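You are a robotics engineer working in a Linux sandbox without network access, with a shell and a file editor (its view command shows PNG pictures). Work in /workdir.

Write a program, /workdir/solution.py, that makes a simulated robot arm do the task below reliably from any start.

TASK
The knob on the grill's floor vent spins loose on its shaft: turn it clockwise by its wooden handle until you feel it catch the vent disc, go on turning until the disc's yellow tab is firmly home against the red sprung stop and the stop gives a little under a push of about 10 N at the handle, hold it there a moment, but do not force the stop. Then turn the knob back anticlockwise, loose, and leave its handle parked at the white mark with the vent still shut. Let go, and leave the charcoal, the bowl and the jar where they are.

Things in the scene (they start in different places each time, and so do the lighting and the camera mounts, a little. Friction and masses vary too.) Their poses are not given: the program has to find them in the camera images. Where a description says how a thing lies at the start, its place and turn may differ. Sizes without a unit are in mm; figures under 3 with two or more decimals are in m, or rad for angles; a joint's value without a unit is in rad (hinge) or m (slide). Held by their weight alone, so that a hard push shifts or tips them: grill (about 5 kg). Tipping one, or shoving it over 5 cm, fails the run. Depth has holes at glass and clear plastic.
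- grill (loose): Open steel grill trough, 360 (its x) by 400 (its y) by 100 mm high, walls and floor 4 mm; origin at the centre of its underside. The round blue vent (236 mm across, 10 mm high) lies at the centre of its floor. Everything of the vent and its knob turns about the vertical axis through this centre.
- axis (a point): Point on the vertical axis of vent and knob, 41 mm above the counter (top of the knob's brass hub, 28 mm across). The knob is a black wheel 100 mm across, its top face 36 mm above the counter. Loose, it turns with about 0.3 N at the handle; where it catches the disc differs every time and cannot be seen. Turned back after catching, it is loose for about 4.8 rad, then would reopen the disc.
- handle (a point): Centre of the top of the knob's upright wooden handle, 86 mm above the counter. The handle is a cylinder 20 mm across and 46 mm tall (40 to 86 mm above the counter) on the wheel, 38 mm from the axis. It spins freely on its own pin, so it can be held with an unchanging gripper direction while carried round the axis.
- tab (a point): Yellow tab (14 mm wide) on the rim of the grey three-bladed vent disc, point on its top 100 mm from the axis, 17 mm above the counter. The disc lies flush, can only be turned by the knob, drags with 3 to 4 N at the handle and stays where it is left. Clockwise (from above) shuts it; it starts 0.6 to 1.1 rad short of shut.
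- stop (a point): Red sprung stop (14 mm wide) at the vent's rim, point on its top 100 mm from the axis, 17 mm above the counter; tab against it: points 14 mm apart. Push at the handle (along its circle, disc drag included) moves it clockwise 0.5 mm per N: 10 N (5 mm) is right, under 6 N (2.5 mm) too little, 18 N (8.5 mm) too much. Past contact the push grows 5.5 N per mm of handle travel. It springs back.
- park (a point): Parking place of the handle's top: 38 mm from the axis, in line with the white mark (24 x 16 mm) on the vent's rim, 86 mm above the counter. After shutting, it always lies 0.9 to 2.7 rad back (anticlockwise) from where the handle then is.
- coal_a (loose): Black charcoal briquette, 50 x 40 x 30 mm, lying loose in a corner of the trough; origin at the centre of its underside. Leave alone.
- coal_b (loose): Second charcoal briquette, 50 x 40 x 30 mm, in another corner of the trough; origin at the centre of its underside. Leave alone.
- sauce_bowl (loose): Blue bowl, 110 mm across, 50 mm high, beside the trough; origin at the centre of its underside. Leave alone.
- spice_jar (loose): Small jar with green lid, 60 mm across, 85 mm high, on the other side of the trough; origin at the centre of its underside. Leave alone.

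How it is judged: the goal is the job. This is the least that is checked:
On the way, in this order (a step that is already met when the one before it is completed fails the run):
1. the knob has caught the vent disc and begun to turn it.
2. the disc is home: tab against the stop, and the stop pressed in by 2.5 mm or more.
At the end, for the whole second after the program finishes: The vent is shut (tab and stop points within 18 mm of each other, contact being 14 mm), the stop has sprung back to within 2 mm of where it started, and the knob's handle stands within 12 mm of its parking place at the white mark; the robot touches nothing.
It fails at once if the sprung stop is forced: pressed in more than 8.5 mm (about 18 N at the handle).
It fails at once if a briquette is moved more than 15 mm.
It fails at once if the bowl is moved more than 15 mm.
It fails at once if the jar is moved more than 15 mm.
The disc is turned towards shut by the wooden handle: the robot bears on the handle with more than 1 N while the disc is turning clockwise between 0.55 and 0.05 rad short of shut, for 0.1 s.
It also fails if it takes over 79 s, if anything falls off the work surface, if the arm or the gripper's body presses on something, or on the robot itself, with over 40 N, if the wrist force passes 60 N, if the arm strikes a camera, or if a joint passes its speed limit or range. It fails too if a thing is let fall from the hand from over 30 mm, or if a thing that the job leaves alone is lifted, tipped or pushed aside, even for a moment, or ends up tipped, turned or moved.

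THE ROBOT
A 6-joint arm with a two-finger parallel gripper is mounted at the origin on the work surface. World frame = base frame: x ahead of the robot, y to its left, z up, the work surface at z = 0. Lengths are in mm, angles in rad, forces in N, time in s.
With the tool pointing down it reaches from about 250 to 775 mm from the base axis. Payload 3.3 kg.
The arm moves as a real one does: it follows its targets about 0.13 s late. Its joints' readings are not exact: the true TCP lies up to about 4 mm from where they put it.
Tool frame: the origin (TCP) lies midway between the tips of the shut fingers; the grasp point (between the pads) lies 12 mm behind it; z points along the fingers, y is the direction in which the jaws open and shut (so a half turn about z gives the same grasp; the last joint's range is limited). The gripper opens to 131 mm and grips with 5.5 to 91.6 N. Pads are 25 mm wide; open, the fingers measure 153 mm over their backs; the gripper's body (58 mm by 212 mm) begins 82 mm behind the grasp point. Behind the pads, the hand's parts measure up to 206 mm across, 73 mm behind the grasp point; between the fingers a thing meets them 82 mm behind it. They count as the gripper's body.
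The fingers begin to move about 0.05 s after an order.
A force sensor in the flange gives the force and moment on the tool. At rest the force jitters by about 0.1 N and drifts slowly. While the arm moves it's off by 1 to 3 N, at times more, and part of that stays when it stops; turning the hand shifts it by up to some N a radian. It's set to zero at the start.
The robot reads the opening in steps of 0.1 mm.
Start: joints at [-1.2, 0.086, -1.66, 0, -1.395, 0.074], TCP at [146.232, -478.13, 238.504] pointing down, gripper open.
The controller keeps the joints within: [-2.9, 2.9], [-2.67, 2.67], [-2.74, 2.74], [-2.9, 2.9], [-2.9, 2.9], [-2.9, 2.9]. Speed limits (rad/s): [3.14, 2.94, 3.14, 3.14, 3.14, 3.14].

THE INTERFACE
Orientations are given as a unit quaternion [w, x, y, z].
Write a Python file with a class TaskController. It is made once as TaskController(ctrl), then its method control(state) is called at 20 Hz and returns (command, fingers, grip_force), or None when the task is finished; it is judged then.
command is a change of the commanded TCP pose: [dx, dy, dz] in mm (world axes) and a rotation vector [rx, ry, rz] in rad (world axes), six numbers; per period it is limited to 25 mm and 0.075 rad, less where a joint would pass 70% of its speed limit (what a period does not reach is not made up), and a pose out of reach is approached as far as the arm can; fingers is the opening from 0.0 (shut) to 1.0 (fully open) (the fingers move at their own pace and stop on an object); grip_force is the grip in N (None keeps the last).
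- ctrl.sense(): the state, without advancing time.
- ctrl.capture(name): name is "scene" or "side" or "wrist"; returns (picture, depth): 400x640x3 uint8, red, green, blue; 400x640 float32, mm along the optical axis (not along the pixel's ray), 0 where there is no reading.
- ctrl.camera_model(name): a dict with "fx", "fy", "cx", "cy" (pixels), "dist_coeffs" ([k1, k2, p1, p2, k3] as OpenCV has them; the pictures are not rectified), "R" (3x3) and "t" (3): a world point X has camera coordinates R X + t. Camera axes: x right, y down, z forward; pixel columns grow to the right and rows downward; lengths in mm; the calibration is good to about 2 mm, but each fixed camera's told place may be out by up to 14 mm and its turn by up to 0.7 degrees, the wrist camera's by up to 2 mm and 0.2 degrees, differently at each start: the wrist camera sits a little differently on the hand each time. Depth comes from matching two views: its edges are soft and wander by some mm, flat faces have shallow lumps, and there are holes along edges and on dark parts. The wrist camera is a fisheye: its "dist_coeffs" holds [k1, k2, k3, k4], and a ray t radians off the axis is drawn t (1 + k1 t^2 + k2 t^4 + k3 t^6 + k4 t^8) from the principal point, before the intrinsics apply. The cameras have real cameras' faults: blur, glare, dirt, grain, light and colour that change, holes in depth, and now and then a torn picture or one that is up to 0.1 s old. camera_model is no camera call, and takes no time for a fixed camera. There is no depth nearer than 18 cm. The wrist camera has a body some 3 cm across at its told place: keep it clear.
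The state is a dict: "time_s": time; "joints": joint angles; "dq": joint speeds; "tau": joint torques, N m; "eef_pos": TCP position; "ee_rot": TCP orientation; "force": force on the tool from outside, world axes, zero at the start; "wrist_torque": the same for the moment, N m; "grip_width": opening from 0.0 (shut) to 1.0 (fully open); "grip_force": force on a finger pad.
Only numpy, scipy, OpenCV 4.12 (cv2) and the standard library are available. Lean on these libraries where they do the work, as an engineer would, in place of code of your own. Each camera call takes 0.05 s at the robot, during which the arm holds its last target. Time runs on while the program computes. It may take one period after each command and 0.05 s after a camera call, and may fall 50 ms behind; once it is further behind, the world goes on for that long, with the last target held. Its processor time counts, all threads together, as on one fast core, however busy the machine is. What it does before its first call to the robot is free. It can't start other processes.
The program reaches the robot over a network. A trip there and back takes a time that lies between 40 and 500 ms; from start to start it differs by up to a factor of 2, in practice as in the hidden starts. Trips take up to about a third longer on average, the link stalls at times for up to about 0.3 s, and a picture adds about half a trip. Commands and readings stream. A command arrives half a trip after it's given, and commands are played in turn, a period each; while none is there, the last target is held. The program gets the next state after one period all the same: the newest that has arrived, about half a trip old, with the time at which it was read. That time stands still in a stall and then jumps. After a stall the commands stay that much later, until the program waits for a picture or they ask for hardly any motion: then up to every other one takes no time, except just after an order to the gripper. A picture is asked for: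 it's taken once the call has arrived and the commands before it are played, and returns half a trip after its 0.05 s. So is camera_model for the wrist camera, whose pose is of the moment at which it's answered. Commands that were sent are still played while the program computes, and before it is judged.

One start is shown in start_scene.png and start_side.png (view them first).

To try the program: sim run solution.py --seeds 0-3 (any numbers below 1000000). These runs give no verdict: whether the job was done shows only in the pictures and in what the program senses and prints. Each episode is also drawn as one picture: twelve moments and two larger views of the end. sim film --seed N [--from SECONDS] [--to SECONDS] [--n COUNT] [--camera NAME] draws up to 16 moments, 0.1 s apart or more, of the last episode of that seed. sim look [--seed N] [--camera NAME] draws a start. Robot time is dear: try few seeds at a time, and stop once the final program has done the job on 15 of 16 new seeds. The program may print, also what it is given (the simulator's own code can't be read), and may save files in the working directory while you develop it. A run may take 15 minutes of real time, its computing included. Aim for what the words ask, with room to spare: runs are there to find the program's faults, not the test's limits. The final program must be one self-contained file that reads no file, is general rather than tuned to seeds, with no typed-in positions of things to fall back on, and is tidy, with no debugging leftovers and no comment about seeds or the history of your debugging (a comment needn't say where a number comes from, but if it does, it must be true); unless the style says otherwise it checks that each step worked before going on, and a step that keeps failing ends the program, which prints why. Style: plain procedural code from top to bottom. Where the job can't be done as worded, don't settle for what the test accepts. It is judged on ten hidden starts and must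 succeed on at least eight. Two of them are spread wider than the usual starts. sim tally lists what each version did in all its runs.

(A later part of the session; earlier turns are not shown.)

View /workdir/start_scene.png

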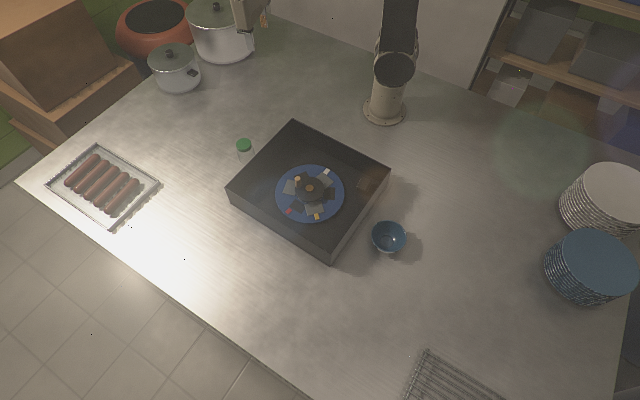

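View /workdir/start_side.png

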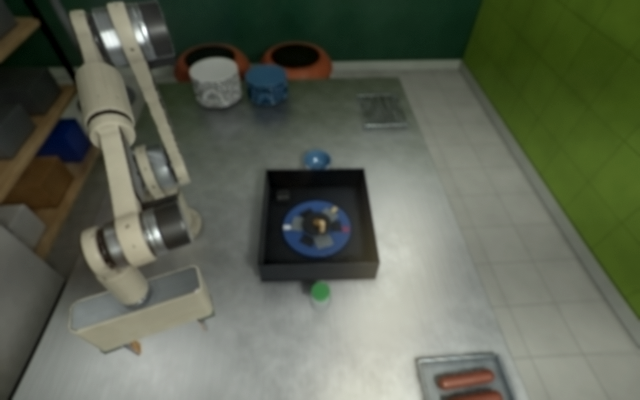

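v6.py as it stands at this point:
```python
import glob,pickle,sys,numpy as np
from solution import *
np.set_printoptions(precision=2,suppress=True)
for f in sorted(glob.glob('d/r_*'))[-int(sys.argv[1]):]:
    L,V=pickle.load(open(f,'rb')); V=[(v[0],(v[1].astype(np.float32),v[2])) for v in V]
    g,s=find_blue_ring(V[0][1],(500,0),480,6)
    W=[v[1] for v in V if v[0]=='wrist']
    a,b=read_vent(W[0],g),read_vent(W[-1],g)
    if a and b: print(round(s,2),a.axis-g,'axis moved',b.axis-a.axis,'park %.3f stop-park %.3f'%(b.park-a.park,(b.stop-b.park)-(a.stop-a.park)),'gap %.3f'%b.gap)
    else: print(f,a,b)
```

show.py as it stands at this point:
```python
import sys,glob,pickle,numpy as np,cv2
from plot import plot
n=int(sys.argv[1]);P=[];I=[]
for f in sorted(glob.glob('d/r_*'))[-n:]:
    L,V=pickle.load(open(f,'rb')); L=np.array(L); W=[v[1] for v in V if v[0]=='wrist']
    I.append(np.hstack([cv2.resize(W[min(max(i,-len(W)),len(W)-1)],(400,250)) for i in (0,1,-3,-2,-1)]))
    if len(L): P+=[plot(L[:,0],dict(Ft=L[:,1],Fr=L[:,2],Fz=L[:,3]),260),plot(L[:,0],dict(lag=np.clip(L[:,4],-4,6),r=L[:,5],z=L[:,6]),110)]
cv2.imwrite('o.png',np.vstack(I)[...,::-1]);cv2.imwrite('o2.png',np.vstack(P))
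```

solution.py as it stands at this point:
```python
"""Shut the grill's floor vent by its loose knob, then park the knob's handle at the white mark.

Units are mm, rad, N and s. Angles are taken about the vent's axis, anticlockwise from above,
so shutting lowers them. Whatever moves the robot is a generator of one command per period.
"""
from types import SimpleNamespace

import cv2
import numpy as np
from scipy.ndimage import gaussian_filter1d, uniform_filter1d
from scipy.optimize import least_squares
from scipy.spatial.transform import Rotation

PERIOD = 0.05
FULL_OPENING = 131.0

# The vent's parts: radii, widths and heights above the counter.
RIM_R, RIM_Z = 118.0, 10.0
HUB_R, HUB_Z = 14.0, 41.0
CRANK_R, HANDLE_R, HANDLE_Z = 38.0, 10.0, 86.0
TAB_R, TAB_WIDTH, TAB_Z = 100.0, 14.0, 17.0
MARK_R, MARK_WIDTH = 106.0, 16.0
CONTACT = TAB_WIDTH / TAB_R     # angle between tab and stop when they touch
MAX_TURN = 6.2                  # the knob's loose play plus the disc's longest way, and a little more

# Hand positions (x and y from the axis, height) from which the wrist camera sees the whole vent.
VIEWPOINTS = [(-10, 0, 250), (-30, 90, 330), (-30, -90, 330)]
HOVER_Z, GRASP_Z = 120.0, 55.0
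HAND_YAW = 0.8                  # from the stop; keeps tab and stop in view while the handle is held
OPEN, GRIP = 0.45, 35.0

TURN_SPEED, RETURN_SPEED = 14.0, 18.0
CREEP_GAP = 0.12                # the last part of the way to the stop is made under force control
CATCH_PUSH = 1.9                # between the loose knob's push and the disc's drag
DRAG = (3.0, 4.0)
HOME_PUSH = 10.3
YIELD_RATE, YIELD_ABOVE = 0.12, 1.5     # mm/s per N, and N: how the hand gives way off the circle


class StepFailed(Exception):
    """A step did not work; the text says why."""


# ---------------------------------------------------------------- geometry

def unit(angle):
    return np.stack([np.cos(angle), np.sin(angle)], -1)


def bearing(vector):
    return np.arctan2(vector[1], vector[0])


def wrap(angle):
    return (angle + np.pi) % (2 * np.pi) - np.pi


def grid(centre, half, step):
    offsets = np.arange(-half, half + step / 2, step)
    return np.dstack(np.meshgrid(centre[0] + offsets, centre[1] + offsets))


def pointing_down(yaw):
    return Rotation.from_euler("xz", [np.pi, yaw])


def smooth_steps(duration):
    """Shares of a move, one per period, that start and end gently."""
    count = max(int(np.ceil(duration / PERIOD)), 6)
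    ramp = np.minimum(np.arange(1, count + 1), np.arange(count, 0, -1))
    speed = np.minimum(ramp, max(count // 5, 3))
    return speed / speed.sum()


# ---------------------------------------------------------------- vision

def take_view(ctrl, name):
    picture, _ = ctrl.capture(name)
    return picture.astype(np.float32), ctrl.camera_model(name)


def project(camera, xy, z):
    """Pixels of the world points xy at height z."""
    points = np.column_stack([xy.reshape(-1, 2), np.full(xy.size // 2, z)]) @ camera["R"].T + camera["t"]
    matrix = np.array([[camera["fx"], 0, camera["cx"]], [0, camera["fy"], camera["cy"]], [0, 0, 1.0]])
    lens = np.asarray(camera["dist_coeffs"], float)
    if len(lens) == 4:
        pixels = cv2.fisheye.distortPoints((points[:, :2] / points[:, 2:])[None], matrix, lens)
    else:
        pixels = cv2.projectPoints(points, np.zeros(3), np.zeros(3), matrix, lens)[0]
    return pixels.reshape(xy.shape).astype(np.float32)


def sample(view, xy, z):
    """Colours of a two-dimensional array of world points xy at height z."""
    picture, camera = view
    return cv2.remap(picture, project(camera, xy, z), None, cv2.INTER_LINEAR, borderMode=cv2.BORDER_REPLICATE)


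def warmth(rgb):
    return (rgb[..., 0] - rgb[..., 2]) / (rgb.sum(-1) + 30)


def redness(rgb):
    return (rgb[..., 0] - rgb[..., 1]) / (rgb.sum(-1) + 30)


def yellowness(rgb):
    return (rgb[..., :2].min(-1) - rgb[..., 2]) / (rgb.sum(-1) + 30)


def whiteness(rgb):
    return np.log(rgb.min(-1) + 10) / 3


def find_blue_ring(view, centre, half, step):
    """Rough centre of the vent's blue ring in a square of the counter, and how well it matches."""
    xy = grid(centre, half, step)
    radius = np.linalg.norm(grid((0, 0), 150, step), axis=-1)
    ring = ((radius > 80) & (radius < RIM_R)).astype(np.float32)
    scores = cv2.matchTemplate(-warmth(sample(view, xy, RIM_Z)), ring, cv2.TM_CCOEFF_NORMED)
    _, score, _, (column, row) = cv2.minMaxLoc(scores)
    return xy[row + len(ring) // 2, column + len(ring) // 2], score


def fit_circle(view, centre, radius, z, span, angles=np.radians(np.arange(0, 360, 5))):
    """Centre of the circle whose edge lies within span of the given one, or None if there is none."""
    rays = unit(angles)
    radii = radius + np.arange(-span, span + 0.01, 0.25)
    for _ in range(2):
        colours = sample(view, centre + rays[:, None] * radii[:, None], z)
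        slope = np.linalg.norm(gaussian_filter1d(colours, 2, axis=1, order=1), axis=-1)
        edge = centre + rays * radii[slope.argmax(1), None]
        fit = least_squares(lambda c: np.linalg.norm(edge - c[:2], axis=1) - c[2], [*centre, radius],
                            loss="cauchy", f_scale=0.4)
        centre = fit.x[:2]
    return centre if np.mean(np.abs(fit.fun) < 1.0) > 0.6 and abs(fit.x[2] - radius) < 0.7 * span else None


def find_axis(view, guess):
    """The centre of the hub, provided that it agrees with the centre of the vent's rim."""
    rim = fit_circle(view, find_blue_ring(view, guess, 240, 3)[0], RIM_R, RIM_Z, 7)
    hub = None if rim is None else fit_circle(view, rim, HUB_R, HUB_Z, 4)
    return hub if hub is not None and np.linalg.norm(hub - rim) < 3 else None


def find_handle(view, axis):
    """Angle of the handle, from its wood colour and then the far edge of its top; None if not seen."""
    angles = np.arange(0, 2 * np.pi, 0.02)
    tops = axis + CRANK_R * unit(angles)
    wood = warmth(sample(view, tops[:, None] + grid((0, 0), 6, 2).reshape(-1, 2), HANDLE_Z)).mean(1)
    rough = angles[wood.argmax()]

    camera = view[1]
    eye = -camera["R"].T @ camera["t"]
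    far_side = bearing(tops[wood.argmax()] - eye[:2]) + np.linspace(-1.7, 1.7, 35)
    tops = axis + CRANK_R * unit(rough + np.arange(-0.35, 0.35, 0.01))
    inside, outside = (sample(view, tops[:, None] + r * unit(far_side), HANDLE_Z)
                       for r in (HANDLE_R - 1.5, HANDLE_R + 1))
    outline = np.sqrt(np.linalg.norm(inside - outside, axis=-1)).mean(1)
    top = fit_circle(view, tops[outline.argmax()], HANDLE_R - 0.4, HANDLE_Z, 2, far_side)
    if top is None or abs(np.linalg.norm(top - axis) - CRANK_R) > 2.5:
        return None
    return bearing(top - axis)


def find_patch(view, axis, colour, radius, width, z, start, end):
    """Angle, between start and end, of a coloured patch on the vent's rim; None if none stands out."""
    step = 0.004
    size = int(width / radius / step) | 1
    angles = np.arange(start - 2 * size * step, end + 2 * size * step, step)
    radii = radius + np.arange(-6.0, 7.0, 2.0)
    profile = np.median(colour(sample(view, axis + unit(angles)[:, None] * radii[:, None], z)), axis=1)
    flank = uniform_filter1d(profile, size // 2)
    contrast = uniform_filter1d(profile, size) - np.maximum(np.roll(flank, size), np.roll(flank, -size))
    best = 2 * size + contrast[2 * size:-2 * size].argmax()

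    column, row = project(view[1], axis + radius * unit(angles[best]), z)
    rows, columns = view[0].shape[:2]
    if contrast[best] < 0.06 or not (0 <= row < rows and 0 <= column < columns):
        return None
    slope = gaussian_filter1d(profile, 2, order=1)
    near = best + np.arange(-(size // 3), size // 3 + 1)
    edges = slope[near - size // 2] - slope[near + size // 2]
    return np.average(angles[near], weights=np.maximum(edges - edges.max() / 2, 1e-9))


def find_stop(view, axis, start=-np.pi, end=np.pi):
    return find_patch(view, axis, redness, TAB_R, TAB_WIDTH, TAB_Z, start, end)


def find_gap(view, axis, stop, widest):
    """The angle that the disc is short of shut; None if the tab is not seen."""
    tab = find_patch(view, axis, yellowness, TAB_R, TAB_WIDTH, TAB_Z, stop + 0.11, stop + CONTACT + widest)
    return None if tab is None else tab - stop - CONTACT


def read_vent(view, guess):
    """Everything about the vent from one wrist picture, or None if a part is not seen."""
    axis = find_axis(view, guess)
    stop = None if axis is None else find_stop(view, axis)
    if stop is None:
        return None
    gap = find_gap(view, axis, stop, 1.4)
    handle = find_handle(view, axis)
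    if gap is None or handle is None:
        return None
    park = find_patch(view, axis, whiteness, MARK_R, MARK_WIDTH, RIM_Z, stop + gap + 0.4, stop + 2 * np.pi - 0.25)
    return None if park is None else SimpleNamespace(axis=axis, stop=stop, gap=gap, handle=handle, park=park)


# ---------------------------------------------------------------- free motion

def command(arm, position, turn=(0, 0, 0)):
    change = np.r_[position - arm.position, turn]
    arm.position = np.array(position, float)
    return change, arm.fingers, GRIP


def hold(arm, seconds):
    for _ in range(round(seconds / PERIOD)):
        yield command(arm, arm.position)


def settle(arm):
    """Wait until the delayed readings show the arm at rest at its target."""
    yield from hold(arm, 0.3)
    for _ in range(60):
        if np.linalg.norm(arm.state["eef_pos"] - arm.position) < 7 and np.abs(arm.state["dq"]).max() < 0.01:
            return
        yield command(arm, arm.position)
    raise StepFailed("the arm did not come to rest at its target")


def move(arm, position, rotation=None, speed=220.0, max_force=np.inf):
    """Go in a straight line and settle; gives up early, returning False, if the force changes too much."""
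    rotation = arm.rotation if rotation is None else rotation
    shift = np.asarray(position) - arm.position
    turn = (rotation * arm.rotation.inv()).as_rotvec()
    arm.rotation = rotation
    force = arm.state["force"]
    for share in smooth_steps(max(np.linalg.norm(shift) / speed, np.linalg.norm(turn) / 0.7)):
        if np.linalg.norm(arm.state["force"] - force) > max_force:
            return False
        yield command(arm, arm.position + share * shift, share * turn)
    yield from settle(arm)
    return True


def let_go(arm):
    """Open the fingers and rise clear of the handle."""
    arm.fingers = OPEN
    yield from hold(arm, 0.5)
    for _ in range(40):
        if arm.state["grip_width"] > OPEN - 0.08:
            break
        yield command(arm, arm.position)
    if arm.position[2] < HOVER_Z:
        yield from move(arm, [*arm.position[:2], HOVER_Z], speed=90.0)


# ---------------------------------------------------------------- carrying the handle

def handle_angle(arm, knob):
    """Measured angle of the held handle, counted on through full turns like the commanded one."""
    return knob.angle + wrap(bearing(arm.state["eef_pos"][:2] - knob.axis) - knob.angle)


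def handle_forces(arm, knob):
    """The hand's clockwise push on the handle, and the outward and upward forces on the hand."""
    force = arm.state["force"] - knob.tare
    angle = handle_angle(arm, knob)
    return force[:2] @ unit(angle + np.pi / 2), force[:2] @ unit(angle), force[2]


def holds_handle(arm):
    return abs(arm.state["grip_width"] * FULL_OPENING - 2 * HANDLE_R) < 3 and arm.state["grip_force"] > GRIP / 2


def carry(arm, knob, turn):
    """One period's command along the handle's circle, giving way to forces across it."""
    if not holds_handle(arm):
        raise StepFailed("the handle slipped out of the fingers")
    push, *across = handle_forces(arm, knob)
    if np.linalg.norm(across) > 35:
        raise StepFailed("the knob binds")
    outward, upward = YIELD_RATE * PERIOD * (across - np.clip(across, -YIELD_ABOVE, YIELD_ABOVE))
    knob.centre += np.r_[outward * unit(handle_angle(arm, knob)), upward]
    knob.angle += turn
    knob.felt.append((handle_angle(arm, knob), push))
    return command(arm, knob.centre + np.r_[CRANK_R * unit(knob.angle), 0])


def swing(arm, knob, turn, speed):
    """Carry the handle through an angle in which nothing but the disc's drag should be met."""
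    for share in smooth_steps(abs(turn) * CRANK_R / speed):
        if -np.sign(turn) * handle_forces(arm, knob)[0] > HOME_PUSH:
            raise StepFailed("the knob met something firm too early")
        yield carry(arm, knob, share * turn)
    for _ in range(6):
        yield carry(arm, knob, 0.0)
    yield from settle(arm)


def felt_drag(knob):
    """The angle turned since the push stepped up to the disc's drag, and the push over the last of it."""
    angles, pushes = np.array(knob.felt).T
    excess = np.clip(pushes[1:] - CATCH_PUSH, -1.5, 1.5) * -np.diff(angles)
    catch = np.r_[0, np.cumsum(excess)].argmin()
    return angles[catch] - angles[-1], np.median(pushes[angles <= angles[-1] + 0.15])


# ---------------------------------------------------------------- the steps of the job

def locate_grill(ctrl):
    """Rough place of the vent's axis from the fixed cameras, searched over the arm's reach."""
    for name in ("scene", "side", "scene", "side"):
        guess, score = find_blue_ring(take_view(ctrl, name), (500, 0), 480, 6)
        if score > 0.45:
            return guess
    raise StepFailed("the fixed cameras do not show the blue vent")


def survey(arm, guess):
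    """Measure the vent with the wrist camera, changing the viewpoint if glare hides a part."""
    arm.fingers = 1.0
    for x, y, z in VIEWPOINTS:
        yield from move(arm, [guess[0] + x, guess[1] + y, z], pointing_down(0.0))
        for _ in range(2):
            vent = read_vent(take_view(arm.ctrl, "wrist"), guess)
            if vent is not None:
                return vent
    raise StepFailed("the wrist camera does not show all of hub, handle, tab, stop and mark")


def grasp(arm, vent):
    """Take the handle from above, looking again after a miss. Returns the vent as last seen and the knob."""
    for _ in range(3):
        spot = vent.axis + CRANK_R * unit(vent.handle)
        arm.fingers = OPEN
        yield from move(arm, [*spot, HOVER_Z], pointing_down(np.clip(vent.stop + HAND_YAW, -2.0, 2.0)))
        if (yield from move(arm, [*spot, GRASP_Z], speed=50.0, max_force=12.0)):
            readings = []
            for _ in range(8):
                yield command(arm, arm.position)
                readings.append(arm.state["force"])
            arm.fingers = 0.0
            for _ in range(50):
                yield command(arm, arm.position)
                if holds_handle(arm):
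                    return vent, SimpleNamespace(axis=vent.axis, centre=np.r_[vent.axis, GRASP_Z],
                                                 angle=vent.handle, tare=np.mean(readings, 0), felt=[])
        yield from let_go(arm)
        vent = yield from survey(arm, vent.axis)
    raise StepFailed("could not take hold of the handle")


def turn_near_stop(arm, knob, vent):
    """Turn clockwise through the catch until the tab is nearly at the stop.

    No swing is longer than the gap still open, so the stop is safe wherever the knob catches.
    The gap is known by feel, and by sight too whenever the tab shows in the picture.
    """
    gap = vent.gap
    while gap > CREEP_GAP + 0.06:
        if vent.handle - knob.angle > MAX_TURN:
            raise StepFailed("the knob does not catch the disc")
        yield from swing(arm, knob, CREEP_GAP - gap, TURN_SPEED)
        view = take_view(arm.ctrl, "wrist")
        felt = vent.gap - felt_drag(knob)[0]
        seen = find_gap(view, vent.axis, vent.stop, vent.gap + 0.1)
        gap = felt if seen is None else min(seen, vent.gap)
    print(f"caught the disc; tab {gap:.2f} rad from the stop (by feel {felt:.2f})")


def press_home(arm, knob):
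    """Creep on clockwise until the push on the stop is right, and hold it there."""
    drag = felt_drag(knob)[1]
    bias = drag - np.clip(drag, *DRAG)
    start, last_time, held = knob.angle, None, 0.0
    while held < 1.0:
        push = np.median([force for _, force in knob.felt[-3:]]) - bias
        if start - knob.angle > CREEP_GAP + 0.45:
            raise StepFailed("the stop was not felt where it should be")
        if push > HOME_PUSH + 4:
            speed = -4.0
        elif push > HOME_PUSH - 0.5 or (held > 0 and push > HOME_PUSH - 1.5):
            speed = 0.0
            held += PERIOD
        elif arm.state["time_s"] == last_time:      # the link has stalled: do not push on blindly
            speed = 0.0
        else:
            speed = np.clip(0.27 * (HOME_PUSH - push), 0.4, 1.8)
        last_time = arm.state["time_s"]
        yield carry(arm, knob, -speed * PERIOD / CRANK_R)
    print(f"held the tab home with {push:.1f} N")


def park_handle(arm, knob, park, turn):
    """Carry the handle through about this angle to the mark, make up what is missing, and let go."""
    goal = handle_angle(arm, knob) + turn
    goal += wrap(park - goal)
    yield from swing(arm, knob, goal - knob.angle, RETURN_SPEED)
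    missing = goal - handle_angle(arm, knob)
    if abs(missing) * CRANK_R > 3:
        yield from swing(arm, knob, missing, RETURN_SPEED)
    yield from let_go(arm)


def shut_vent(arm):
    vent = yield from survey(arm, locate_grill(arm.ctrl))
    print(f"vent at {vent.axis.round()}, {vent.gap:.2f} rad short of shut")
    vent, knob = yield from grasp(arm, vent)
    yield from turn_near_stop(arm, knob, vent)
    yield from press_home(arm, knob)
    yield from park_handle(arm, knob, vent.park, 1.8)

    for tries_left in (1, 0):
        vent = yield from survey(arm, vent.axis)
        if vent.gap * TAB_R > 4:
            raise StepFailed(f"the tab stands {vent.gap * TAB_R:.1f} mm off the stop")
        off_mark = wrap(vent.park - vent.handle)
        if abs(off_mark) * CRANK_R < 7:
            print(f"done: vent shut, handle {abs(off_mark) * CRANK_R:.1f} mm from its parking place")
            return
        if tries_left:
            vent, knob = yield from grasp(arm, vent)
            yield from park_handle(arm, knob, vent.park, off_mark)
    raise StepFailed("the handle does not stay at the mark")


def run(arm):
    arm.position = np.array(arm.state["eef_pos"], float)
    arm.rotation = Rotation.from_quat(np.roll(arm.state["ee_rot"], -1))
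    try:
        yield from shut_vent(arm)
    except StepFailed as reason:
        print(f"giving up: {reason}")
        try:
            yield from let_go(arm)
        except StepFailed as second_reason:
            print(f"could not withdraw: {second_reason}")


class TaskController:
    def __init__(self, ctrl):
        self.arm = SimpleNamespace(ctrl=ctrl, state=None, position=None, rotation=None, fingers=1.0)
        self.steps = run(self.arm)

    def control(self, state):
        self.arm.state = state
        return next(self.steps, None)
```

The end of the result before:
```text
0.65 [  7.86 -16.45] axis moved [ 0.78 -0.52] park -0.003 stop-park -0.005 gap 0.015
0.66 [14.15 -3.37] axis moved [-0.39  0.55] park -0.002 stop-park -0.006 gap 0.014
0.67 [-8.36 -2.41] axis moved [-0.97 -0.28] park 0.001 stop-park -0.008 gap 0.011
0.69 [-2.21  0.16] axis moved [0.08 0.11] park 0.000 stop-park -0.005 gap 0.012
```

```bash
cd /workdir; python3 - <<'E'
s=open('solution.py').read()
s=s.replace("HOME_PUSH = 10.3","HOME_PUSH = 10.0")
s=s.replace("elif push > HOME_PUSH - 0.5 or (held > 0 and push > HOME_PUSH - 1.5):","elif push > HOME_PUSH or (held > 0 and push > HOME_PUSH - 1):")
s=s.replace("np.clip(0.27 * (HOME_PUSH - push), 0.4, 1.8)","min(0.4 + 0.22 * (HOME_PUSH - push), 1.8)")
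s=s.replace("""    for tries_left in (1, 0):
""","""    stop_at_rest = vent.stop
    for tries_left in (1, 0):
""")
s=s.replace("""        off_mark = wrap(vent.park - vent.handle)
""","""        stop_shift = abs(wrap(vent.stop - stop_at_rest)) * TAB_R
        if stop_shift > 2:
            raise StepFailed(f"the stop stands {stop_shift:.1f} mm from where it started")
        off_mark = wrap(vent.park - vent.handle)
""")
s=s.replace("""            print(f"done: vent shut, handle {abs(off_mark) * CRANK_R:.1f} mm from its parking place")
""","""            print(f"done: tab {(CONTACT + vent.gap) * TAB_R:.1f} mm from the stop, stop back to within "
                  f"{stop_shift:.1f} mm, handle {abs(off_mark) * CRANK_R:.1f} mm from its parking place")
""")
open('solution.py','w').write(s)
E
cat solution.py hook.py > dev.py
cat > fault.py <<'E'
_rv=read_vent; _n=[0]
def read_vent(view,guess):
    v=_rv(view,guess); _n[0]+=1
    print('   read',_n[0],v and (v.axis.round(1),round(v.handle,3),round(v.gap,3),round(v.park,3)))
    if _n[0]<=4: return None
    if _n[0]==5 and v: v.handle+=2.6
    if _n[0]==6 and v: v.park+=0.35
    return v
E
cat dev.py fault.py > devf.py; sim run devf.py --seeds 10-11;  sim run dev.py --seeds 12-17; python3 v6.py 6; python3 show.py 6
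```

View /workdir/o2.png

```text
seed 10: ran (56.94 s)
  peaks (forces smoothed over 0.04 s; joint_speed as a share of its limit): {'wrist_N': 11.89, 'joint_speed': 0.19}
  printed:
       t 3.3 seen 0.982 stop -0.513 felt 
       read 1 (array([ 524. , -122.8]), np.float64(-2.507), np.float64(0.982), np.float64(2.773))
       t 3.5 seen 0.982 stop -0.514 felt 
       read 2 (array([ 523.7, -122.8]), np.float64(-2.503), np.float64(0.982), np.float64(2.773))
       t 4.8 seen 0.981 stop -0.513 felt 
       read 3 (array([ 523.6, -122.6]), np.float64(-2.512), np.float64(0.981), np.float64(2.78))
       t 5.0 seen 0.98 stop -0.513 felt 
       read 4 (array([ 523.6, -122.5]), np.float64(-2.51), np.float64(0.98), np.float64(2.78))
       t 6.6 seen 0.983 stop -0.516 felt 
       read 5 (array([ 523.4, -123.9]), np.float64(-2.498), np.float64(0.983), np.float64(2.761))
    vent at [ 523. -124.], 0.98 rad short of shut
       t 15.9 seen 0.982 stop -0.515 felt 
       read 6 (array([ 523.6, -123.2]), np.float64(-2.505), np.float64(0.982), np.float64(2.771))
       grasp t 19.5 handle -2.51 park 3.12 stop -0.515
       t 22.7 seen None stop -0.519 felt [0.   0.69]
       t 25.9 seen 0.989 stop -0.515 felt [0.   0.16]
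       t 29.1 seen 0.927 stop -0.527 felt [0.07 2.66]
       t 32.2 seen 0.04 stop -0.525 felt [0.93 3.47]
    caught the disc; tab 0.04 rad from the stop (by feel 0.05)
    held the tab home with 10.1 N
       press 5.8 s, peak 10.4 N, stop moved 4.2 angle -6.03 centre shift [ 1.  -2.1  0.8]
       t 47.6 seen 0.011 stop -0.521 felt [-1.87  0.8 ]
       read 7 (array([ 523.8, -122.1]), np.float64(3.105), np.float64(0.011), np.float64(2.772))
       grasp t 51.3 handle 3.10 park 2.77 stop -0.521
       t 55.6 seen 0.011 stop -0.523 felt [0.   0.63]
       read 8 (array([ 523.3, -122.8]), np.float64(2.704), np.float64(0.011), np.float64(2.769))
    done: tab 15.1 mm from the stop, stop back to within 0.8 mm, handle 2.5 mm from its parking place
seed 11: ran (58.23 s)
  peaks (forces smoothed over 0.04 s; joint_speed as a share of its limit): {'wrist_N': 17.29, 'joint_speed': 0.21}
  printed:
       t 3.4 seen 0.608 stop -0.496 felt 
       read 1 (array([524. , -67.3]), np.float64(-2.292), np.float64(0.608), np.float64(2.786))
       t 3.8 seen 0.608 stop -0.496 felt 
       read 2 (array([523.8, -67.4]), np.float64(-2.295), np.float64(0.608), np.float64(2.786))
       t 5.3 seen 0.606 stop -0.495 felt 
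       read 3 (array([523.6, -67.6]), np.float64(-2.304), np.float64(0.606), np.float64(2.793))
       t 5.6 seen 0.605 stop -0.495 felt 
       read 4 (array([523.5, -67.5]), np.float64(-2.304), np.float64(0.605), np.float64(2.793))
       t 7.3 seen 0.608 stop -0.498 felt 
       read 5 (array([523.8, -68.9]), np.float64(-2.284), np.float64(0.608), np.float64(2.776))
    vent at [524. -69.], 0.61 rad short of shut
       t 16.8 seen 0.607 stop -0.496 felt 
       read 6 (array([523.7, -67.6]), np.float64(-2.294), np.float64(0.607), np.float64(2.787))
       grasp t 20.6 handle -2.29 park 3.14 stop -0.497
       t 22.9 seen None stop -0.491 felt [ 0.   -0.01]
       t 25.2 seen None stop -0.491 felt [0.   0.02]
       t 27.6 seen 0.614 stop -0.488 felt [0.   0.19]
       t 29.9 seen 0.536 stop -0.502 felt [0.09 3.34]
       t 32.0 seen 0.114 stop -0.498 felt [0.51 3.77]
    caught the disc; tab 0.11 rad from the stop (by feel 0.10)
    held the tab home with 10.3 N
       press 8.9 s, peak 10.5 N, stop moved 5.1 angle -4.91 centre shift [-0.3  1.2  0.4]
       t 48.5 seen 0.005 stop -0.506 felt [-0.98  3.68]
       read 7 (array([523.8, -67.1]), np.float64(3.129), np.float64(0.005), np.float64(2.787))
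       grasp t 52.4 handle 3.13 park 2.79 stop -0.506
       t 56.9 seen 0.005 stop -0.507 felt [0.   0.54]
       read 8 (array([523.7, -67.4]), np.float64(2.819), np.float64(0.005), np.float64(2.786))
    done: tab 14.5 mm from the stop, stop back to within 1.1 mm, handle 1.3 mm from its parking place
seed 10 drawn, picture: /workdir/pics/film_17_10.png
seed 11 drawn, picture: /workdir/pics/film_17_11.png
2 run
seed 12: ran (41.11 s, 0.06 s of it while the program computed)
  peaks (forces smoothed over 0.04 s; joint_speed as a share of its limit): {'wrist_N': 14.68, 'joint_speed': 0.25}
  printed:
       t 3.8 seen 0.764 stop -0.35 felt 
    vent at [494.  39.], 0.76 rad short of shut
       grasp t 7.5 handle 2.07 park 2.93 stop -0.350
       t 10.1 seen 0.763 stop -0.347 felt [0.   0.46]
       t 12.8 seen 0.477 stop -0.362 felt [0.3  3.85]
       t 14.7 seen 0.114 stop -0.366 felt [0.66 3.79]
    caught the disc; tab 0.11 rad from the stop (by feel 0.10)
    held the tab home with 9.4 N
       press 15.2 s, peak 10.1 N, stop moved 9.4 angle 0.07 centre shift [ 0.1 -0.   0.3]
       t 39.8 seen 0.022 stop -0.368 felt [-1.9   3.99]
    done: tab 16.2 mm from the stop, stop back to within 1.8 mm, handle 1.7 mm from its parking place
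seed 13: ran (34.42 s, 0.07 s of it while the program computed)
  peaks (forces smoothed over 0.04 s; joint_speed as a share of its limit): {'wrist_N': 12.69, 'joint_speed': 0.24}
  printed:
       t 4.4 seen 0.974 stop -0.259 felt 
    vent at [576. 135.], 0.97 rad short of shut
       grasp t 8.5 handle 2.54 park 3.03 stop -0.259
       t 11.8 seen 0.979 stop -0.251 felt [0.   0.31]
       t 15.2 seen 0.113 stop -0.266 felt [0.84 3.45]
    caught the disc; tab 0.11 rad from the stop (by feel 0.13)
    held the tab home with 10.3 N
       press 7.7 s, peak 10.5 N, stop moved 5.2 angle 0.60 centre shift [0.6 1.8 0.2]
       t 33.0 seen 0.017 stop -0.266 felt [-1.33  3.27]
    done: tab 15.7 mm from the stop, stop back to within 0.7 mm, handle 1.6 mm from its parking place
seed 14: ran (41.22 s)
  peaks (forces smoothed over 0.04 s; joint_speed as a share of its limit): {'wrist_N': 17.62, 'joint_speed': 0.28}
  printed:
       t 4.2 seen 0.866 stop 0.615 felt 
    vent at [622.  79.], 0.87 rad short of shut
       grasp t 9.2 handle -2.12 park 3.89 stop 0.615
       t 12.2 seen 0.865 stop 0.607 felt [0.   0.81]
       t 15.2 seen 0.868 stop 0.616 felt [0.   0.23]
       t 18.2 seen 0.535 stop nan felt [0.34 3.39]
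       t 20.3 seen 0.122 stop nan felt [0.73 3.36]
    caught the disc; tab 0.12 rad from the stop (by feel 0.13)
    held the tab home with 10.0 N
       press 8.9 s, peak 10.5 N, stop moved None angle -5.02 centre shift [0.4 0.1 0.4]
       t 39.9 seen 0.017 stop 0.606 felt [-1.65  3.02]
    done: tab 15.7 mm from the stop, stop back to within 0.9 mm, handle 0.9 mm from its parking place
seed 15: ran (38.04 s, 0.2 s of it while the program computed)
  peaks (forces smoothed over 0.04 s; joint_speed as a share of its limit): {'wrist_N': 11.47, 'joint_speed': 0.2}
  printed:
       t 4.2 seen 0.936 stop -0.602 felt 
    vent at [615.  42.], 0.94 rad short of shut
       grasp t 8.0 handle -3.11 park 2.68 stop -0.602
       t 11.2 seen 0.935 stop nan felt [0.   0.51]
       t 14.3 seen 0.937 stop nan felt [0.   0.34]
       t 17.5 seen 0.573 stop -0.608 felt [0.33 3.66]
       t 19.6 seen 0.102 stop -0.608 felt [0.85 3.81]
    caught the disc; tab 0.10 rad from the stop (by feel 0.09)
    held the tab home with 10.2 N
       press 7.8 s, peak 10.4 N, stop moved 5.4 angle -6.22 centre shift [ 0.5 -2.9  0.2]
       t 36.6 seen 0.011 stop -0.61 felt [-1.69  3.27]
    done: tab 15.1 mm from the stop, stop back to within 0.8 mm, handle 1.0 mm from its parking place
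seed 16: ran (38.3 s)
  peaks (forces smoothed over 0.04 s; joint_speed as a share of its limit): {'wrist_N': 12.19, 'joint_speed': 0.28}
  printed:
       t 3.8 seen 0.619 stop -0.237 felt 
    vent at [509.  46.], 0.62 rad short of shut
       grasp t 7.7 handle -2.20 park 3.05 stop -0.237
       t 10.1 seen None stop -0.244 felt [0.   0.41]
       t 12.4 seen None stop -0.244 felt [0.   0.44]
       t 14.7 seen 0.616 stop -0.243 felt [0.   0.44]
       t 17.0 seen 0.476 stop -0.255 felt [0.14 3.42]
       t 18.9 seen 0.114 stop -0.253 felt [0.5  3.66]
    caught the disc; tab 0.11 rad from the stop (by feel 0.12)
    held the tab home with 9.6 N
       press 10.6 s, peak 10.1 N, stop moved 5.3 angle -4.86 centre shift [ 0.8 -1.8  0.1]
       t 36.9 seen 0.018 stop -0.248 felt [-0.87  3.47]
    done: tab 15.8 mm from the stop, stop back to within 1.1 mm, handle 1.7 mm from its parking place
seed 17: ran (36.34 s)
  peaks (forces smoothed over 0.04 s; joint_speed as a share of its limit): {'wrist_N': 11.41, 'joint_speed': 0.28}
  printed:
       t 3.5 seen 1.009 stop -0.243 felt 
    vent at [528.   4.], 1.01 rad short of shut
       grasp t 7.5 handle -2.13 park 3.04 stop -0.243
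       t 10.8 seen None stop -0.24 felt [0.   0.54]
       t 14.1 seen 1.023 stop -0.238 felt [0.   0.53]
       t 17.4 seen 0.22 stop -0.251 felt [0.8  3.43]
       t 18.6 seen 0.132 stop -0.251 felt [0.89 3.43]
    caught the disc; tab 0.13 rad from the stop (by feel 0.12)
    held the tab home with 10.1 N
       press 8.6 s, peak 10.4 N, stop moved 5.0 angle -5.12 centre shift [-0.3  0.4  0.5]
       t 35.0 seen 0.017 stop -0.252 felt [-0.7   3.56]
    done: tab 15.7 mm from the stop, stop back to within 0.9 mm, handle 1.4 mm from its parking place
seed 12 drawn, picture: /workdir/pics/film_23_12.png
seed 13 drawn, picture: /workdir/pics/film_23_13.png
seed 14 drawn, picture: /workdir/pics/film_23_14.png
seed 15 drawn, picture: /workdir/pics/film_23_15.png
seed 16 drawn, picture: /workdir/pics/film_23_16.png
seed 17 drawn, picture: /workdir/pics/film_23_17.png
6 run
0.67 [ 9.99 -2.5 ] axis moved [ 0.25 -0.06] park -0.001 stop-park -0.007 gap 0.017
0.69 [ 7.19 -5.88] axis moved [0.16 0.51] park -0.001 stop-park -0.006 gap 0.011
0.65 [-6.21 -3.21] axis moved [ 0.3  -1.05] park -0.007 stop-park -0.011 gap 0.022
0.64 [  1.72 -16.82] axis moved [-0.21 -0.17] park -0.001 stop-park -0.008 gap 0.018
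0.64 [ -8.65 -19.76] axis moved [0.98 0.14] park -0.006 stop-park -0.006 gap 0.018
0.58 [-2.2  -2.46] axis moved [ 0.2 -0.1] park -0.000 stop-park -0.009 gap 0.017
```

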